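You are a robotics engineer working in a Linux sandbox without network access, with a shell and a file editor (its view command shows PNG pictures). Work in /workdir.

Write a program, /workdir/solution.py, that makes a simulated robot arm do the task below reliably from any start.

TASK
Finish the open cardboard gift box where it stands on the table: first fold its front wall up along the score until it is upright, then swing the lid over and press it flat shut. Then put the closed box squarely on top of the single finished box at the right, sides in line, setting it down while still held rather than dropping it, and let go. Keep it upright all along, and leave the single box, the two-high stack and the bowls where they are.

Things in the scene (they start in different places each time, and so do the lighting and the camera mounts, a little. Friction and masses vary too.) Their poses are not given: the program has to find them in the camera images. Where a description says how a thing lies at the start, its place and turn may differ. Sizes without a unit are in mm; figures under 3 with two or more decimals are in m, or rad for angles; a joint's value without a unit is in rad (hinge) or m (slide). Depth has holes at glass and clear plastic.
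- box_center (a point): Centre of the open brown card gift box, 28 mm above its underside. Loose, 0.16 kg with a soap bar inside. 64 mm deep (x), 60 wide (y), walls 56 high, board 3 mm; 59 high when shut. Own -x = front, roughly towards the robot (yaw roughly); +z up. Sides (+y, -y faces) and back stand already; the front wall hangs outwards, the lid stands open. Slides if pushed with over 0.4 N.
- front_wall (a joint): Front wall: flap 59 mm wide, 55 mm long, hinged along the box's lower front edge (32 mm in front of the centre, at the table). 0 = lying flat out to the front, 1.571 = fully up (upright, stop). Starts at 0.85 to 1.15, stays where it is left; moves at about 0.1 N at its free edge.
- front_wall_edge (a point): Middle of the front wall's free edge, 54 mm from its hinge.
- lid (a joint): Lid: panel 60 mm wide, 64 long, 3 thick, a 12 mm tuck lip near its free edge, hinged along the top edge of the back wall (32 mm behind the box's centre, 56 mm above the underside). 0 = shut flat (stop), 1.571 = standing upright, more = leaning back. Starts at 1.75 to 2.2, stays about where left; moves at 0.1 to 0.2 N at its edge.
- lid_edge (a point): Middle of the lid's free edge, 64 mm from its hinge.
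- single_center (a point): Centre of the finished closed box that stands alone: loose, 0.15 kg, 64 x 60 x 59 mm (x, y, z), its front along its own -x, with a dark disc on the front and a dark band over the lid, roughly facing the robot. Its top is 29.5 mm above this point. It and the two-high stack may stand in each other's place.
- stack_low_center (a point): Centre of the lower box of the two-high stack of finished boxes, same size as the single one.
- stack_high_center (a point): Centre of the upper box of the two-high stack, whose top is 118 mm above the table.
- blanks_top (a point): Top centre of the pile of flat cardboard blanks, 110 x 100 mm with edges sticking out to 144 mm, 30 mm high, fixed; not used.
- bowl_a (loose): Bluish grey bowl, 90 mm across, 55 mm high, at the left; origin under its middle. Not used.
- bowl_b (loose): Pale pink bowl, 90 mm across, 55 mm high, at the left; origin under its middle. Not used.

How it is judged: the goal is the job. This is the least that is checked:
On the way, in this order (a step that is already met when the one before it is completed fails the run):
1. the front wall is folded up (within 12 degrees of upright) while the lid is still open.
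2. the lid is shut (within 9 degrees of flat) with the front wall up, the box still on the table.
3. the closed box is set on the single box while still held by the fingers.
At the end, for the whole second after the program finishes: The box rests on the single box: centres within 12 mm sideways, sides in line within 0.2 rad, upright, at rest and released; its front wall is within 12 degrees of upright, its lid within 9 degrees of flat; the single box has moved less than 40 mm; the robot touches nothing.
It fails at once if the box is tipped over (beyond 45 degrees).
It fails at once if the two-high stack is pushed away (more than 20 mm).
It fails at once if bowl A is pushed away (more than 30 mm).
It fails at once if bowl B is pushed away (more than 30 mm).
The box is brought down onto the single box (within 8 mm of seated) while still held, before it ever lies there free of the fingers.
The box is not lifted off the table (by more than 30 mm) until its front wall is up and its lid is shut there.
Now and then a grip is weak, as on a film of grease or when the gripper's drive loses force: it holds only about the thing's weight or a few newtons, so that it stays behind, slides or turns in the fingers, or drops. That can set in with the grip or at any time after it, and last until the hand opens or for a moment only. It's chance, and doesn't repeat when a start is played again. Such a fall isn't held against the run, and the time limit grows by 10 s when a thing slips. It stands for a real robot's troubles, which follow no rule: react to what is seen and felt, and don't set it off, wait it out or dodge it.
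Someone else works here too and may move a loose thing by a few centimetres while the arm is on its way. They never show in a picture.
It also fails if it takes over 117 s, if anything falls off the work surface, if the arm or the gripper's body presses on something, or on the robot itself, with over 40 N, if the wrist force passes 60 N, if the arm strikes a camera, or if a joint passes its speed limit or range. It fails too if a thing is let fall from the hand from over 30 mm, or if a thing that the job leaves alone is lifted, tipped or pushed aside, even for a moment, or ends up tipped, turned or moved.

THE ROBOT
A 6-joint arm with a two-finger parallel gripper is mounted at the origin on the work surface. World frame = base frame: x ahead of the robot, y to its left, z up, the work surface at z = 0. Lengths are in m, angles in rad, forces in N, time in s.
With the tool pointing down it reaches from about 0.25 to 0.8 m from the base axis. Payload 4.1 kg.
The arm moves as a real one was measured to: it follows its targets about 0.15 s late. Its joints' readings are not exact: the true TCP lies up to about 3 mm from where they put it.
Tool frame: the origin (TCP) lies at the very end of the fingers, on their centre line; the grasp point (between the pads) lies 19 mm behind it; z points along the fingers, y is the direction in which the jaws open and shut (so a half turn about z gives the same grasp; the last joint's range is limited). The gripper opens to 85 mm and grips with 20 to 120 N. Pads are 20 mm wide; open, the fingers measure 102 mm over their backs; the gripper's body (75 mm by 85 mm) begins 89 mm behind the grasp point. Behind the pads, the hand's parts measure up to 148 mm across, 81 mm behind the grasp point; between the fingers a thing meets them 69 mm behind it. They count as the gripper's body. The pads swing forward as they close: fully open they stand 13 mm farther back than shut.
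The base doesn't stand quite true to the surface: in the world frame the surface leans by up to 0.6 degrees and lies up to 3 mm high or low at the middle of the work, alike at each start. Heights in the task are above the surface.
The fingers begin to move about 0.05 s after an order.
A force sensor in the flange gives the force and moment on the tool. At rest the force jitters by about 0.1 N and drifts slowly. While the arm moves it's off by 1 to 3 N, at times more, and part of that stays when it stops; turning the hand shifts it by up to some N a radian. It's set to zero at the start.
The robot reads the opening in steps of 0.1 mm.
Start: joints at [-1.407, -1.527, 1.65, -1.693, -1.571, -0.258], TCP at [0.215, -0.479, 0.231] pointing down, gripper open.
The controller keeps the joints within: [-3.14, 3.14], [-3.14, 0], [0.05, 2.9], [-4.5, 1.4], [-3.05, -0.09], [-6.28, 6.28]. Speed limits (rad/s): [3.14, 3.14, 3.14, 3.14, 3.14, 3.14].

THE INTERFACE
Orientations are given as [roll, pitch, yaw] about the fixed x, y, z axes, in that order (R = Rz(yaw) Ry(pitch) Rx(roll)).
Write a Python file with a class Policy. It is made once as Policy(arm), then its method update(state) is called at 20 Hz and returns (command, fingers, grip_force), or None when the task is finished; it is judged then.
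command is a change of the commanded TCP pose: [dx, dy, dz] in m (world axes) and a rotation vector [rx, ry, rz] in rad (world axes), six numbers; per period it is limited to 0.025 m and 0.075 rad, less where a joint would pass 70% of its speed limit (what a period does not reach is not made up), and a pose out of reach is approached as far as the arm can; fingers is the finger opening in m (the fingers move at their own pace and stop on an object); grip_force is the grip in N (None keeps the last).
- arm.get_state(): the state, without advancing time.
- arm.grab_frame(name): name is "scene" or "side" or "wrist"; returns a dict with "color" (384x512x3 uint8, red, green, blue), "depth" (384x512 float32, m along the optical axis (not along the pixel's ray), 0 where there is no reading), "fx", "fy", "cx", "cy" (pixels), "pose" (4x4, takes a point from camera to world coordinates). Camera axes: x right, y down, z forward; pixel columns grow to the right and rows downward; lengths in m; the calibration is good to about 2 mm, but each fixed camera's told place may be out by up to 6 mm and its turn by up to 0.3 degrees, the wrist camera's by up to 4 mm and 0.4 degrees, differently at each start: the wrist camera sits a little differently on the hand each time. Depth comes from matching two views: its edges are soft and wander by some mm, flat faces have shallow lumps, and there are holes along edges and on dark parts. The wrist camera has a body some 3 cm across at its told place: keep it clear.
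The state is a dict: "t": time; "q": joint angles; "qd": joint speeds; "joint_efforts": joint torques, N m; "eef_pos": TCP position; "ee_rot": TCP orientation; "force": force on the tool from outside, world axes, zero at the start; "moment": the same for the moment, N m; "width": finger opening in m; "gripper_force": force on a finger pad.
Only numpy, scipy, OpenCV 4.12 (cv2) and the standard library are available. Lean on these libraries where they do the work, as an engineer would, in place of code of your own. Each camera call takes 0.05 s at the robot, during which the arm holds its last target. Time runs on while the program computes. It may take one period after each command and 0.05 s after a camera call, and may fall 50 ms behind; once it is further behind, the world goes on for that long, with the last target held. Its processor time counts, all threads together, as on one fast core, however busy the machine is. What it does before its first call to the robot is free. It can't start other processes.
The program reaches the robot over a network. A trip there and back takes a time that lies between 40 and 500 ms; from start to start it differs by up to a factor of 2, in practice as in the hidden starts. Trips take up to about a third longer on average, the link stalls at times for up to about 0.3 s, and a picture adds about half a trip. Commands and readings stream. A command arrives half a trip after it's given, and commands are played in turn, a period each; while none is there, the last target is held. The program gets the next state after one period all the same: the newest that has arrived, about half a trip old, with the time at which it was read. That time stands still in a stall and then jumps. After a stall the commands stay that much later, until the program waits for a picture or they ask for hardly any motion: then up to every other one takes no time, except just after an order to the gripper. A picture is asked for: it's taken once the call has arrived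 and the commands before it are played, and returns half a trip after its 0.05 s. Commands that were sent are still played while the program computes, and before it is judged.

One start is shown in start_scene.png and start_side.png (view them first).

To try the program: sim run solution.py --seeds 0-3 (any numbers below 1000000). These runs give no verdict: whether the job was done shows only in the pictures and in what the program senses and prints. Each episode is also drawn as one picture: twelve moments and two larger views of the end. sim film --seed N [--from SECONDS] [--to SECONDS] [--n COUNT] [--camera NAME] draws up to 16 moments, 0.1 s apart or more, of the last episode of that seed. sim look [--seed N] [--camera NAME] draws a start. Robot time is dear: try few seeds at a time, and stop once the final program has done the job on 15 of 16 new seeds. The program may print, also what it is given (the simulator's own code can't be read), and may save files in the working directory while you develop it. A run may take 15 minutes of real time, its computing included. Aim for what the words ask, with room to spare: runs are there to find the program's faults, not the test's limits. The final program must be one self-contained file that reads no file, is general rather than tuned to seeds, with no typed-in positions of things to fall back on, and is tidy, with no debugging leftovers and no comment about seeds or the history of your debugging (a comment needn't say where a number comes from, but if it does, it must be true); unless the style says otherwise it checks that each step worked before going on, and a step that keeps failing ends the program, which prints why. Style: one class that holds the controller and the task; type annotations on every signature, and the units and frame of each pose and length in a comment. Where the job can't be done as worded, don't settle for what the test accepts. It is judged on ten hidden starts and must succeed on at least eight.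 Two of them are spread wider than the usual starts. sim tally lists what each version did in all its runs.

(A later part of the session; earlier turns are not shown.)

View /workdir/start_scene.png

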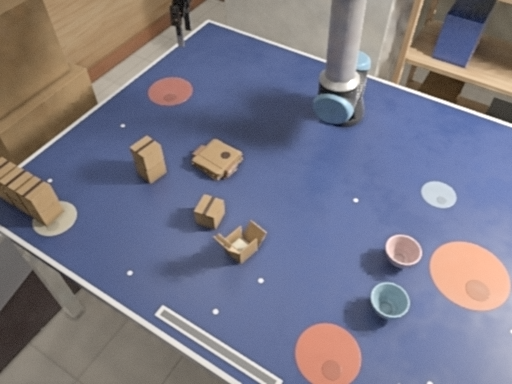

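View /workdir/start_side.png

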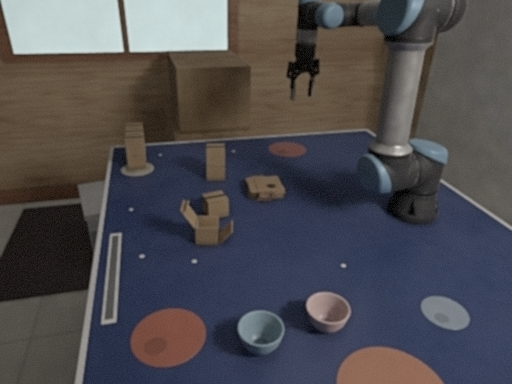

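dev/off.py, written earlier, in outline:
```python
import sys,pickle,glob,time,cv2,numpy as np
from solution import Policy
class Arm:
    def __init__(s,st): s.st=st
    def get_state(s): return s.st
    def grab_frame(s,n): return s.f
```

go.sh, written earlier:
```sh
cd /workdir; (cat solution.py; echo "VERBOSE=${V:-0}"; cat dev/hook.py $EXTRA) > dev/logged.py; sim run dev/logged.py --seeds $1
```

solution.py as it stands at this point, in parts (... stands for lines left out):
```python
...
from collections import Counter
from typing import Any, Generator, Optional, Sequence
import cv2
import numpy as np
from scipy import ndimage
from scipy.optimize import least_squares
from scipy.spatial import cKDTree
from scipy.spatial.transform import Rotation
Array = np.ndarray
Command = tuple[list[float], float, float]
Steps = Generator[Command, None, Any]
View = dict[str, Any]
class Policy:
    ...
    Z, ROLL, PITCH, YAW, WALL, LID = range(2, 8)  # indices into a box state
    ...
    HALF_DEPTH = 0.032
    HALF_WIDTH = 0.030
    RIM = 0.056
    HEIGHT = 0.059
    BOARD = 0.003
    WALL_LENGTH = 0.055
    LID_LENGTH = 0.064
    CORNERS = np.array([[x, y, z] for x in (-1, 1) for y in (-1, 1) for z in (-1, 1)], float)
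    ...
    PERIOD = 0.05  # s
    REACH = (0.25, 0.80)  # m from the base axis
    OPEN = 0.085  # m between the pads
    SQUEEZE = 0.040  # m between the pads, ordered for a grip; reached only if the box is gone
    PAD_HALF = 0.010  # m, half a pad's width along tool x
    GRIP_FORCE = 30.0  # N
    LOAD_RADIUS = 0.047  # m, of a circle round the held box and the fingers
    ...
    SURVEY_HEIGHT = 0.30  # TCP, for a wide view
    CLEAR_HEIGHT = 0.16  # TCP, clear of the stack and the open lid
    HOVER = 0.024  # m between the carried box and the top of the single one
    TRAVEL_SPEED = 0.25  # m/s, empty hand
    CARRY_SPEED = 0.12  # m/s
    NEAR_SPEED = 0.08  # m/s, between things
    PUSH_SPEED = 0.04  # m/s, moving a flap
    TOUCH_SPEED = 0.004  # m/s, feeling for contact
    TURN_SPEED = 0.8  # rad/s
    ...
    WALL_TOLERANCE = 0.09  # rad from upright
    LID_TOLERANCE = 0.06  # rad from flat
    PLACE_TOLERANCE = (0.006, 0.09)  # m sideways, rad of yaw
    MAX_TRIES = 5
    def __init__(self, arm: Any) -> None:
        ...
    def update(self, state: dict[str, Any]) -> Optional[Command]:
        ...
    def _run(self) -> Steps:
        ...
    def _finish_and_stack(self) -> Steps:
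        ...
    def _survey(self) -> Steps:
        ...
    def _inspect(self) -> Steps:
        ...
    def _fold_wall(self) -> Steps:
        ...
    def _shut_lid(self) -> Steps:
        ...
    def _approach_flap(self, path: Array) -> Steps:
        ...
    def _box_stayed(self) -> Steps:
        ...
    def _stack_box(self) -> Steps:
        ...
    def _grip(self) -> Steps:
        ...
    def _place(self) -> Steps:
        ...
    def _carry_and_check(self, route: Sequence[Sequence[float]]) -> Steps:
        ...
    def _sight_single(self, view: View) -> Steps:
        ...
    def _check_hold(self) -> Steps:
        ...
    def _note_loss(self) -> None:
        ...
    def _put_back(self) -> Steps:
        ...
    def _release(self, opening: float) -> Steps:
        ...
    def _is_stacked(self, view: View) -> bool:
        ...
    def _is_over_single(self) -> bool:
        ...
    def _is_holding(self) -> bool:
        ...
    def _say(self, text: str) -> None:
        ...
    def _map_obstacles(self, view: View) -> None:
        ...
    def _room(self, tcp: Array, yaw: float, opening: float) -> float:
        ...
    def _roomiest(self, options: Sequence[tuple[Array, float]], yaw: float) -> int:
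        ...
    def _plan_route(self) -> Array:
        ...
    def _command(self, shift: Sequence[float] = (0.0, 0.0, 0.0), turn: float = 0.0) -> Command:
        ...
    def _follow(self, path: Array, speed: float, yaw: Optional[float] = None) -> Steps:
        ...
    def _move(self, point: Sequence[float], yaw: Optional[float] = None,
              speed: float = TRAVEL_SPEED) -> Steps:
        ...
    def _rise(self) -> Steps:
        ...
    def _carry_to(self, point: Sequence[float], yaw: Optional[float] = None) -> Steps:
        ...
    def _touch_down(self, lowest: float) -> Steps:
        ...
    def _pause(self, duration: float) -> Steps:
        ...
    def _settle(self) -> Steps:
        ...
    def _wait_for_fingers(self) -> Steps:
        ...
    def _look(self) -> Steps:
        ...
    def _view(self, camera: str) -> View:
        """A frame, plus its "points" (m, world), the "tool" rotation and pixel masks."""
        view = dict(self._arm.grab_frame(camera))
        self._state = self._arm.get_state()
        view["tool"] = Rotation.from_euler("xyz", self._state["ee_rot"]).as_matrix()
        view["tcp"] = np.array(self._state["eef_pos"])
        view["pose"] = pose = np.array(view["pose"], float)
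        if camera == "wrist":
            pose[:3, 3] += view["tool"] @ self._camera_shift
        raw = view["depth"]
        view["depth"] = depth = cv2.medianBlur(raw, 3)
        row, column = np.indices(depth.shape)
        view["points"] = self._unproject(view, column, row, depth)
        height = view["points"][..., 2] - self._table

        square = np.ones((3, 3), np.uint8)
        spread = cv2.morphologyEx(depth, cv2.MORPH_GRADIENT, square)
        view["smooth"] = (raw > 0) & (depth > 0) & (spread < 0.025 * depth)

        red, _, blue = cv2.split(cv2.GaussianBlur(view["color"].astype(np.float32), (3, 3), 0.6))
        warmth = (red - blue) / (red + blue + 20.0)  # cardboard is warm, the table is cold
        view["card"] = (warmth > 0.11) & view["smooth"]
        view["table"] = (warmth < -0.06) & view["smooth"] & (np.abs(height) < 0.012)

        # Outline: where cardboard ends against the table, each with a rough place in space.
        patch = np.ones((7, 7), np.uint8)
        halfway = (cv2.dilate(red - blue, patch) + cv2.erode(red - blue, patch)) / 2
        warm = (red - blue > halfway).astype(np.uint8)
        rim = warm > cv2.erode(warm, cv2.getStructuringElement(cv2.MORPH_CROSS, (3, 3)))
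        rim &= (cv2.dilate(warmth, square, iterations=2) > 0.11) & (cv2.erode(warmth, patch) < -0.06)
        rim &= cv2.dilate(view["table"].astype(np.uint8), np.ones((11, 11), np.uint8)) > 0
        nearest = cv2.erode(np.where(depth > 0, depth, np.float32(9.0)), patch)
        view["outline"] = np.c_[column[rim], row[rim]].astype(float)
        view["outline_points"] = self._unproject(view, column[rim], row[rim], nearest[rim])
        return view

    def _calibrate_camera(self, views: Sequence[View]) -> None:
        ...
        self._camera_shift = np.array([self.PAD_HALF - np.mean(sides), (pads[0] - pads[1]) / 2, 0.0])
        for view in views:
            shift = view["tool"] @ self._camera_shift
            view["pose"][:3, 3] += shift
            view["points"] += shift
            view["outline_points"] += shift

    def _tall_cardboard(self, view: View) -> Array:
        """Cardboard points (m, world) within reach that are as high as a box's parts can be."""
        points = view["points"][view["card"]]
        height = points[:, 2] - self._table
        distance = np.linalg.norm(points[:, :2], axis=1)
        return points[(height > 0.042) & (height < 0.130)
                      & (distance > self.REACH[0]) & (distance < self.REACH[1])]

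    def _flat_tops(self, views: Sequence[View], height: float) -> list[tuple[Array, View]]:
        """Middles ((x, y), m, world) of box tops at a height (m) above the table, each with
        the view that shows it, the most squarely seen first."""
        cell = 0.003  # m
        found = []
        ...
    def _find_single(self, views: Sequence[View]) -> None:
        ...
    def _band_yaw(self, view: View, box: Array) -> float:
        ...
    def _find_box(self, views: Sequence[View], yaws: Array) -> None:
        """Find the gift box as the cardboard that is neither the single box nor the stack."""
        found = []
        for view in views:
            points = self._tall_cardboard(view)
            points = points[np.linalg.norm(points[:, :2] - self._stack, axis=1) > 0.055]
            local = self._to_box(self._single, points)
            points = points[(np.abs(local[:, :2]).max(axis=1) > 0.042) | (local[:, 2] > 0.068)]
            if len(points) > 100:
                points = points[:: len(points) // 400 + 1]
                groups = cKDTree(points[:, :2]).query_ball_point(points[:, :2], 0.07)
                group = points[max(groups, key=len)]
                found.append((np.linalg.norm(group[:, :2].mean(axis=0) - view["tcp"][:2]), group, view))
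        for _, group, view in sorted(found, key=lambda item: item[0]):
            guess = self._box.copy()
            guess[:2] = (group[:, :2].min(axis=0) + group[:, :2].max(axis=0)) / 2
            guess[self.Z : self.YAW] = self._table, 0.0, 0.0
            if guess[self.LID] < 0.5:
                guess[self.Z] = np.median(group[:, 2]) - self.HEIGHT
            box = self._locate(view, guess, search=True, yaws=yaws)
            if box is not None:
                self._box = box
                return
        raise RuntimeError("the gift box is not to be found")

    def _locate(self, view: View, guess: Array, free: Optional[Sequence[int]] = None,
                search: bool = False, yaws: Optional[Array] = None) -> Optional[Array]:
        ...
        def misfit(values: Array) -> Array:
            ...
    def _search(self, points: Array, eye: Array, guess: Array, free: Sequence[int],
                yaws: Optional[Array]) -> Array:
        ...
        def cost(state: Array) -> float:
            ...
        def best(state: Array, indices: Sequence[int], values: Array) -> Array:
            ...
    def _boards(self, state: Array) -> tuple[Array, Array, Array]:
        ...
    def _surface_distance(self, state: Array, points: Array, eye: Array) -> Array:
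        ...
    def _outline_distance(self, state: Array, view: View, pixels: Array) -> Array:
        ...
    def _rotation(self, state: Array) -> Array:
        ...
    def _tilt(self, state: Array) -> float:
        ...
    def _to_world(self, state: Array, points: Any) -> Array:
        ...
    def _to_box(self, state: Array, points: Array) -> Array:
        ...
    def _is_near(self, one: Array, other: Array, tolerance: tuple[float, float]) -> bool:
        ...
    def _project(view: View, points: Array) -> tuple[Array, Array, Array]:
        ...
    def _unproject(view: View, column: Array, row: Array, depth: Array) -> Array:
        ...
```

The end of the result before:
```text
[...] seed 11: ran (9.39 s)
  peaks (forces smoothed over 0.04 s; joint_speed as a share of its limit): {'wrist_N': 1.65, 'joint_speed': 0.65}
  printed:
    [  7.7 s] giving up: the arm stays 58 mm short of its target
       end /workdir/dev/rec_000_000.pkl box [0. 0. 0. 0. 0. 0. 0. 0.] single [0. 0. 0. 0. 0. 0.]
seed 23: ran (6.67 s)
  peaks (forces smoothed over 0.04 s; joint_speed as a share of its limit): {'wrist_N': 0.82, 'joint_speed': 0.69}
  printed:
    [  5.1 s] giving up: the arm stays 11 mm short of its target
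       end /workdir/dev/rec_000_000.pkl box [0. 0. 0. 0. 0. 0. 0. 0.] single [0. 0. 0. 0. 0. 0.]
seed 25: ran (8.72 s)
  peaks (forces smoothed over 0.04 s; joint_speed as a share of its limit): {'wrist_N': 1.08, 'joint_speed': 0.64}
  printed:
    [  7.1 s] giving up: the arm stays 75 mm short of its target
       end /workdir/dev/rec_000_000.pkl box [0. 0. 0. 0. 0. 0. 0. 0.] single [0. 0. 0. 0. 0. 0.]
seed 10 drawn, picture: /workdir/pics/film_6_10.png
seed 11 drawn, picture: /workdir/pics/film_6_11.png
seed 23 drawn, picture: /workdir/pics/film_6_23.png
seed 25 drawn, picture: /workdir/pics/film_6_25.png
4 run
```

```bash
cd /workdir; python3 - <<'E'
import sys; sys.path.insert(0,'dev')
from off import *
r=pickle.load(open('/workdir/dev/rec_000_000.pkl','rb'))
for s in r['states'][::6]: print('%.2f'%s['t'],s['eef_pos'],s['target'],s['q'])
a=Arm(r['views'][0]['st']);P=Policy(a);a.f=r['views'][0];v=P._view('scene');s=P._tall_cardboard(v);print(len(s),np.percentile(s,[2,10,50,98],axis=0))
im=v['color'][...,::-1].copy();u,w,_=P._project(v,s);im[np.round(w).astype(int),np.round(u).astype(int)]=(0,255,0);cv2.imwrite('m.png',cv2.resize(im,None,fx=2,fy=2))
E
```

View /workdir/m.png

```text
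0.00 [ 0.2149 -0.479   0.2311] [ 0.2149 -0.479   0.2311] [-1.4071 -1.5271  1.6496 -1.6932 -1.5708 -0.2581]
0.67 [ 0.2149 -0.479   0.2312] [ 0.1982 -0.4606  0.2358] [-1.4071 -1.5271  1.6496 -1.6932 -1.5708 -0.2581]
0.97 [ 0.2125 -0.4763  0.2317] [ 0.1558 -0.4143  0.2474] [-1.411  -1.5354  1.6568 -1.6918 -1.5708 -0.2735]
1.26 [ 0.1886 -0.4505  0.2384] [ 0.0997 -0.3528  0.2629] [-1.4522 -1.6182  1.7217 -1.6739 -1.5708 -0.4235]
1.57 [ 0.1404 -0.3983  0.252 ] [ 0.0416 -0.2892  0.2788] [-1.5548 -1.7865  1.8314 -1.6154 -1.5708 -0.7453]
1.82 [ 0.0907 -0.3446  0.2657] [-0.0067 -0.2364  0.2921] [-1.6987 -1.9602  1.914  -1.5245 -1.5709 -1.1151]
2.15 [ 0.029  -0.2774  0.2825] [-0.0333 -0.2073  0.2994] [-1.9677 -2.1703  1.9722 -1.3729 -1.5709 -1.6659]
2.42 [-0.0109 -0.2332  0.2933] [-0.0353 -0.2051  0.3   ] [-2.2284 -2.2958  1.9828 -1.2582 -1.5709 -2.1107]
2.73 [-0.0335 -0.2074  0.2995] [-0.0353 -0.2051  0.3   ] [-2.4222 -2.3613  1.9796 -1.1895 -1.571  -2.4113]
3.64 [-0.0353 -0.2051  0.3   ] [-0.0353 -0.2039  0.3   ] [-2.4408 -2.3667  1.979  -1.1832 -1.5709 -2.4407]
3.95 [-0.0353 -0.2051  0.3   ] [-0.0353 -0.1593  0.3   ] [-2.4409 -2.3668  1.9791 -1.1831 -1.5709 -2.4409]
4.22 [-0.0357 -0.1883  0.3001] [-0.0353 -0.0884  0.3   ] [-2.5322 -2.4184  1.9855 -1.1373 -1.5708 -2.5335]
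4.46 [-0.0373 -0.1468  0.301 ] [-0.0353 -0.0438  0.3   ] [-2.9022 -2.5665  1.9849 -0.9895 -1.5715 -2.9038]
4.83 [-0.0362 -0.1225  0.3005] [-0.0353 -0.0426  0.3   ] [-3.1382 -2.6395  1.9767 -0.9084 -1.6086 -3.1378]
5.12 [-0.0358 -0.1179  0.3005] [-0.0353 -0.0426  0.3   ] [-3.1382 -2.6405  1.9772 -0.9077 -1.6232 -3.1405]
5.42 [-0.0358 -0.1177  0.3005] [-0.0353 -0.0426  0.3   ] [-3.1382 -2.6405  1.9772 -0.9076 -1.624  -3.1406]
5.73 [-0.0358 -0.1177  0.3005] [-0.0353 -0.0426  0.3   ] [-3.1382 -2.6406  1.9772 -0.9076 -1.624  -3.1406]
6.02 [-0.0358 -0.1177  0.3005] [-0.0353 -0.0426  0.3   ] [-3.1382 -2.6405  1.9772 -0.9076 -1.624  -3.1406]
6.33 [-0.0358 -0.1177  0.3005] [-0.0353 -0.0426  0.3   ] [-3.1382 -2.6405  1.9772 -0.9076 -1.624  -3.1406]
6.62 [-0.0358 -0.1177  0.3005] [-0.0353 -0.0426  0.3   ] [-3.1382 -2.6405  1.9772 -0.9076 -1.624  -3.1406]
6.89 [-0.0358 -0.1177  0.3005] [-0.0353 -0.0426  0.3   ] [-3.1382 -2.6406  1.9772 -0.9076 -1.624  -3.1406]
1314 [[-0.7333 -0.2591  0.0431]
 [ 0.4987 -0.241   0.0466]
 [ 0.5481 -0.1946  0.071 ]
 [ 0.6624  0.0115  0.1192]]
```

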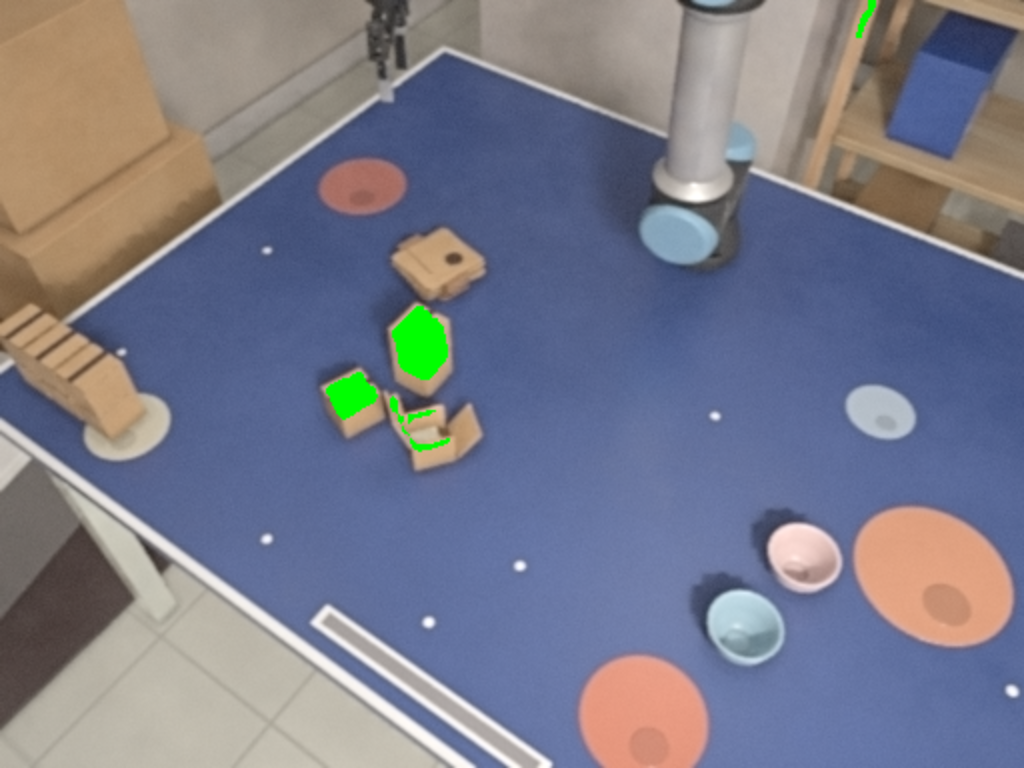

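```bash
cd /workdir; cat > dev/ed.py <<'E'
import re
s=open('/workdir/solution.py').read()
def rep(a,b):
    global s
    assert s.count(a)==1,(s.count(a),a)
    s=s.replace(a,b)
def method(name,new):
    global s
    m=re.search(r'    def %s\(.*?(?=\n    def |\n    # ----|\n    @)'%name,s,re.S)
    s=s[:m.start()]+new.strip('\n')+'\n'+s[m.end():] if new else s[:m.start()]+s[m.end()+1:]
def save(): open('/workdir/solution.py','w').write(s)
E
python3 - <<'E'
import sys; sys.path.insert(0,'dev')
from ed import *
method('_tall_cardboard','''
    def _tall_cardboard(self, view: View) -> Array:
        """Cardboard points (m, world) in reach ahead of the robot, as high as a box's upper parts."""
        points = view["points"][view["card"]]
        height = points[:, 2] - self._table
        in_reach = (points[:, 0] > self.REACH[0]) & (np.linalg.norm(points[:, :2], axis=1) < self.REACH[1])
        return points[in_reach & (height > 0.042) & (height < 0.130)]
''')
rep("red, _, blue =","red, green, blue =")
rep('''(warmth > 0.11) & view["smooth"]''','''(warmth > 0.11) & (green - blue > 0.2 * (red - blue)) & view["smooth"]''')
rep('''            if len(points) > 100:
                points = points[:: len(points) // 400 + 1]
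                groups = cKDTree(points[:, :2]).query_ball_point(points[:, :2], 0.07)
                group = points[max(groups, key=len)]
                found.append((np.linalg.norm(group[:, :2].mean(axis=0) - view["tcp"][:2]), group, view))
''','''            points = points[::8]
            while len(points):
                members = max(cKDTree(points[:, :2]).query_ball_point(points[:, :2], 0.07), key=len)
                if len(members) < 20:
                    break
                group, points = points[members], np.delete(points, members, axis=0)
                found.append((np.linalg.norm(group[:, :2].mean(axis=0) - view["tcp"][:2]), group, view))
''')
save()
E
V=1 bash dev/go.sh 11,23,25
```

```text
seed 11: ran (57.65 s, 0.73 s of it while the program computed)
  peaks (forces smoothed over 0.04 s; joint_speed as a share of its limit): {'wrist_N': 16.48, 'joint_speed': 0.26}
  printed:
       shift [ 2.3478 -1.2529  0.    ]
       t6.7 v2 [ 0.5716 -0.1123 -0.0001  0.      0.     -0.0151] [  1.     0.97   0.03 405.   102.  ]
       t6.7 v2 [ 0.5716 -0.1123 -0.0001  0.      0.     -0.0151] [  1.     0.97   0.03 405.   102.  ]
       t6.7 v2 [ 0.5355 -0.008   0.0002 -0.0174 -0.0079 -0.483   0.885   2.1719] [  0.98   1.     0.   330.   135.  ]
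       t9.3 v3 [ 0.5361 -0.0051  0.     -0.0048 -0.0028 -0.4781  0.8933  2.1672] [  0.98   1.     0.   434.   158.  ]
    [  9.3 s] fold the front wall, try 1
       room 0 129.8
       t13.8 v4 [ 0.5368 -0.0038  0.     -0.0048 -0.0028 -0.4773  0.8933  2.1672] [  0.98   1.     0.   372.   195.  ]
       t19.0 v5 [ 0.5373 -0.0056  0.0003 -0.0011 -0.0006 -0.4762  1.5729  2.1745] [  1.   1.   0. 401. 139.]
    [ 19.0 s] shut the lid, try 1
       room 0 280.6
       t22.6 v6 [ 0.5377 -0.0058  0.0003 -0.0011 -0.0006 -0.4767  1.5729  2.1745] [  1.   1.   0. 129. 119.]
       touch True down 6.9 above lowest 7.0 F 7.2
       t33.9 v7 [ 0.5379 -0.0062 -0.0007 -0.0057 -0.0074 -0.477   1.5754  0.0066] [  1.   1.   0. 416. 150.]
    [ 33.9 s] stack the box, try 1
       room 0 27.5
       t36.9 v8 [ 0.5382 -0.0054 -0.0007 -0.0057 -0.0074 -0.4798  1.5754  0.0066] [  1.   1.   0. 376. 140.]
       t41.4 v9 [ 0.5376 -0.0061  0.0103 -0.0036 -0.0044 -0.477   1.5754  0.0066] [  1.   1.   0. 417. 135.]
       t45.2 v10 [ 0.5575 -0.0231  0.0829 -0.0019 -0.0021 -0.018   1.5754  0.0066] [  1.     0.99   0.   414.   185.  ]
       t45.2 v10 [ 0.5734 -0.1095 -0.0003  0.      0.     -0.0144] [  1.   1.   0. 359. 140.]
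       t47.7 v11 [ 0.5737 -0.1096  0.0827 -0.0029 -0.0085 -0.0115  1.5754  0.0066] [  1.   1.   0. 444. 133.]
       t47.7 v11 [ 0.5722 -0.11   -0.0003  0.      0.     -0.0086] [  1.   1.   0. 104.  96.]
       touch True down 4.2 above lowest 3.8 F 7.4
       t56.0 v12 [ 0.5725 -0.1103  0.0586 -0.0035  0.0077 -0.0112  1.5795 -0.0078] [  0.99   0.97   0.   370.   149.  ]
       t56.0 v12 [ 0.5722 -0.1106 -0.0003  0.      0.     -0.0111] [  0.92   1.     0.   130.    89.  ]
    [ 56.0 s] done: the closed box stands on the single box
       end /workdir/dev/rec_548_369.pkl box [ 0.5725 -0.1103  0.0586 -0.0035  0.0077 -0.0112  1.5795 -0.0078] single [ 0.5722 -0.1106 -0.0003  0.      0.     -0.0111]
seed 23: ran (53.65 s, 0.8 s of it while the program computed)
  peaks (forces smoothed over 0.04 s; joint_speed as a share of its limit): {'wrist_N': 18.94, 'joint_speed': 0.26}; upsets: ['box was moved 27 mm at 6.5 s']
  printed:
       shift [ 0.6289 -0.753   0.    ]
       t5.6 v1 [ 0.4735 -0.244   0.0014  0.      0.      0.051 ] [  1.     0.99   0.01 285.   193.  ]
       t5.6 v1 [ 0.4735 -0.244   0.0015  0.      0.      0.0511] [  1.     0.99   0.01 287.   193.  ]
       t5.6 v2 [ 0.5244  0.0168  0.0025 -0.0132 -0.0029 -0.5146  1.0262  2.1408] [  0.98   0.99   0.   391.   138.  ]
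       t7.9 v3 [ 0.5472  0.0359  0.003  -0.0005 -0.0069 -0.5161  1.0327  2.1496] [  0.99   1.     0.   393.   161.  ]
    [  7.9 s] fold the front wall, try 1
       room 0 203.2
       t11.9 v4 [ 0.5487  0.0361  0.003  -0.0005 -0.0069 -0.5142  1.0327  2.1496] [  0.99   1.     0.   380.   194.  ]
       t16.7 v5 [ 0.548   0.0351  0.0033 -0.0051 -0.     -0.5164  1.5682  2.1343] [  1.   1.   0. 387. 139.]
    [ 16.7 s] shut the lid, try 1
       room 0 148.5
       t19.9 v6 [ 0.5479  0.0352  0.0033 -0.0051 -0.     -0.5209  1.5682  2.1343] [  1.   1.   0. 236. 125.]
       touch True down 9.8 above lowest 4.2 F 5.8
       t30.9 v7 [ 0.5482  0.035   0.0022  0.0014 -0.0169 -0.5148  1.5713  0.0176] [  1.   1.   0. 416. 142.]
    [ 30.9 s] stack the box, try 1
       room 0 136.6
       t33.3 v8 [ 0.549   0.0356  0.0022  0.0014 -0.0169 -0.5217  1.5713  0.0176] [  1.   1.   0. 402. 139.]
       t37.5 v9 [ 0.5485  0.035   0.0139 -0.0006 -0.0095 -0.5182  1.5713  0.0176] [  1.   1.   0. 449. 135.]
       t43.1 v10 [ 0.3872 -0.2171  0.0846  0.0008 -0.003   0.0516  1.5713  0.0176] [  1.   1.   0. 338. 136.]
       t43.1 v10 [ 0.4752 -0.2424  0.0011  0.      0.      0.0556] [  1.   1.   0. 268. 137.]
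       t45.4 v11 [ 0.4758 -0.2424  0.084  -0.0008 -0.0142  0.0557  1.5713  0.0176] [  1.   1.   0. 335. 131.]
       t45.4 v11 [ 0.4747 -0.2424  0.0011  0.      0.      0.0543] [  1.   1.   0.  50. 121.]
       touch True down 2.9 above lowest 5.1 F 8.4
       t52.1 v12 [ 0.4743 -0.2429  0.0604 -0.0028 -0.0073  0.0484  1.5582  0.0127] [  0.99   0.97   0.   432.   139.  ]
       t52.1 v12 [ 0.4741 -0.2433  0.0011  0.      0.      0.0759] [ 0.84  1.    0.   62.   90.  ]
    [ 52.1 s] done: the closed box stands on the single box
       end /workdir/dev/rec_567_199.pkl box [ 0.4743 -0.2429  0.0604 -0.0028 -0.0073  0.0484  1.5582  0.0127] single [ 0.4741 -0.2433  0.0011  0.      0.      0.0759]
seed 25: ran (52.01 s, 0.78 s of it while the program computed)
  peaks (forces smoothed over 0.04 s; joint_speed as a share of its limit): {'wrist_N': 12.35, 'joint_speed': 0.28}
  printed:
       shift [1.0214 2.2112 0.    ]
       t5.6 v1 [ 0.6349 -0.2369  0.0006  0.      0.     -0.3264] [  1.     0.99   0.01 438.   103.  ]
       t5.6 v1 [ 0.6349 -0.2369  0.0006  0.      0.     -0.3264] [  1.     0.99   0.01 438.   103.  ]
       t5.6 v2 [ 0.6198 -0.1066  0.0017  0.0175 -0.0133 -0.6312  0.8621  1.8656] [  0.97   1.     0.   323.   128.  ]
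       t8.2 v3 [ 0.6201 -0.1089  0.0012  0.0058 -0.022  -0.6344  0.8648  1.8694] [  1.   1.   0. 414. 139.]
    [  8.2 s] fold the front wall, try 1
       room 0 54.5
       t12.6 v4 [ 0.6199 -0.1084  0.0012  0.0058 -0.022  -0.6353  0.8648  1.8694] [  0.99   0.99   0.01 341.   195.  ]
       t17.4 v5 [ 0.6219 -0.1091  0.0015  0.017  -0.0153 -0.636   1.5743  1.8662] [  1.   1.   0. 319. 177.]
    [ 17.4 s] shut the lid, try 1
       room 0 115.1
       t20.6 v6 [ 0.6213 -0.11    0.0015  0.017  -0.0153 -0.6276  1.5743  1.8662] [  1.     0.97   0.03 240.   175.  ]
       touch True down 7.9 above lowest 5.9 F 4.7
       t30.8 v7 [ 0.6208 -0.11    0.0012  0.0046  0.0061 -0.636   1.5719 -0.0118] [  1.   1.   0. 418. 149.]
    [ 30.8 s] stack the box, try 1
       room 0 19.6
       t33.4 v8 [ 0.6209 -0.1096  0.0012  0.0046  0.0061 -0.6314  1.5719 -0.0118] [  1.   1.   0. 381. 138.]
       t37.6 v9 [ 0.6209 -0.1095  0.0124  0.0052 -0.0009 -0.6353  1.5719 -0.0118] [  1.   1.   0. 331. 137.]
       t41.2 v10 [ 0.6786 -0.158   0.0835  0.0068 -0.0012 -0.3255  1.5719 -0.0118] [  1.     0.99   0.   407.   159.  ]
       t41.2 v10 [ 0.636  -0.2375  0.0002  0.      0.     -0.3303] [  1.   1.   0. 363. 144.]
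       t43.6 v11 [ 0.6357 -0.2376  0.0833  0.0037  0.0034 -0.3326  1.5719 -0.0118] [  1.   1.   0. 393. 107.]
       t43.6 v11 [ 0.635  -0.2374  0.0002  0.      0.     -0.332 ] [  1.   1.   0.  96. 123.]
       touch True down 2.8 above lowest 5.2 F 9.2
       t50.4 v12 [ 0.6363 -0.2377  0.0595  0.0027 -0.0039 -0.3319  0.1117 -0.0034] [  0.96   0.97   0.   414.   119.  ]
       t50.4 v12 [ 0.6355 -0.2376  0.0002  0.      0.     -0.3316] [ 0.93  1.    0.   76.   88.  ]
    [ 50.4 s] fold the front wall, try 2
    [ 50.4 s] giving up: there is no room for the fingers beside the box
       end /workdir/dev/rec_518_201.pkl box [ 0.6363 -0.2377  0.0595  0.0027 -0.0039 -0.3319  0.1117 -0.0034] single [ 0.6355 -0.2376  0.0002  0.      0.     -0.3316]
seed 11 drawn, picture: /workdir/pics/film_9_11.png
seed 23 drawn, picture: /workdir/pics/film_9_23.png
seed 25 drawn, picture: /workdir/pics/film_9_25.png
3 run
```

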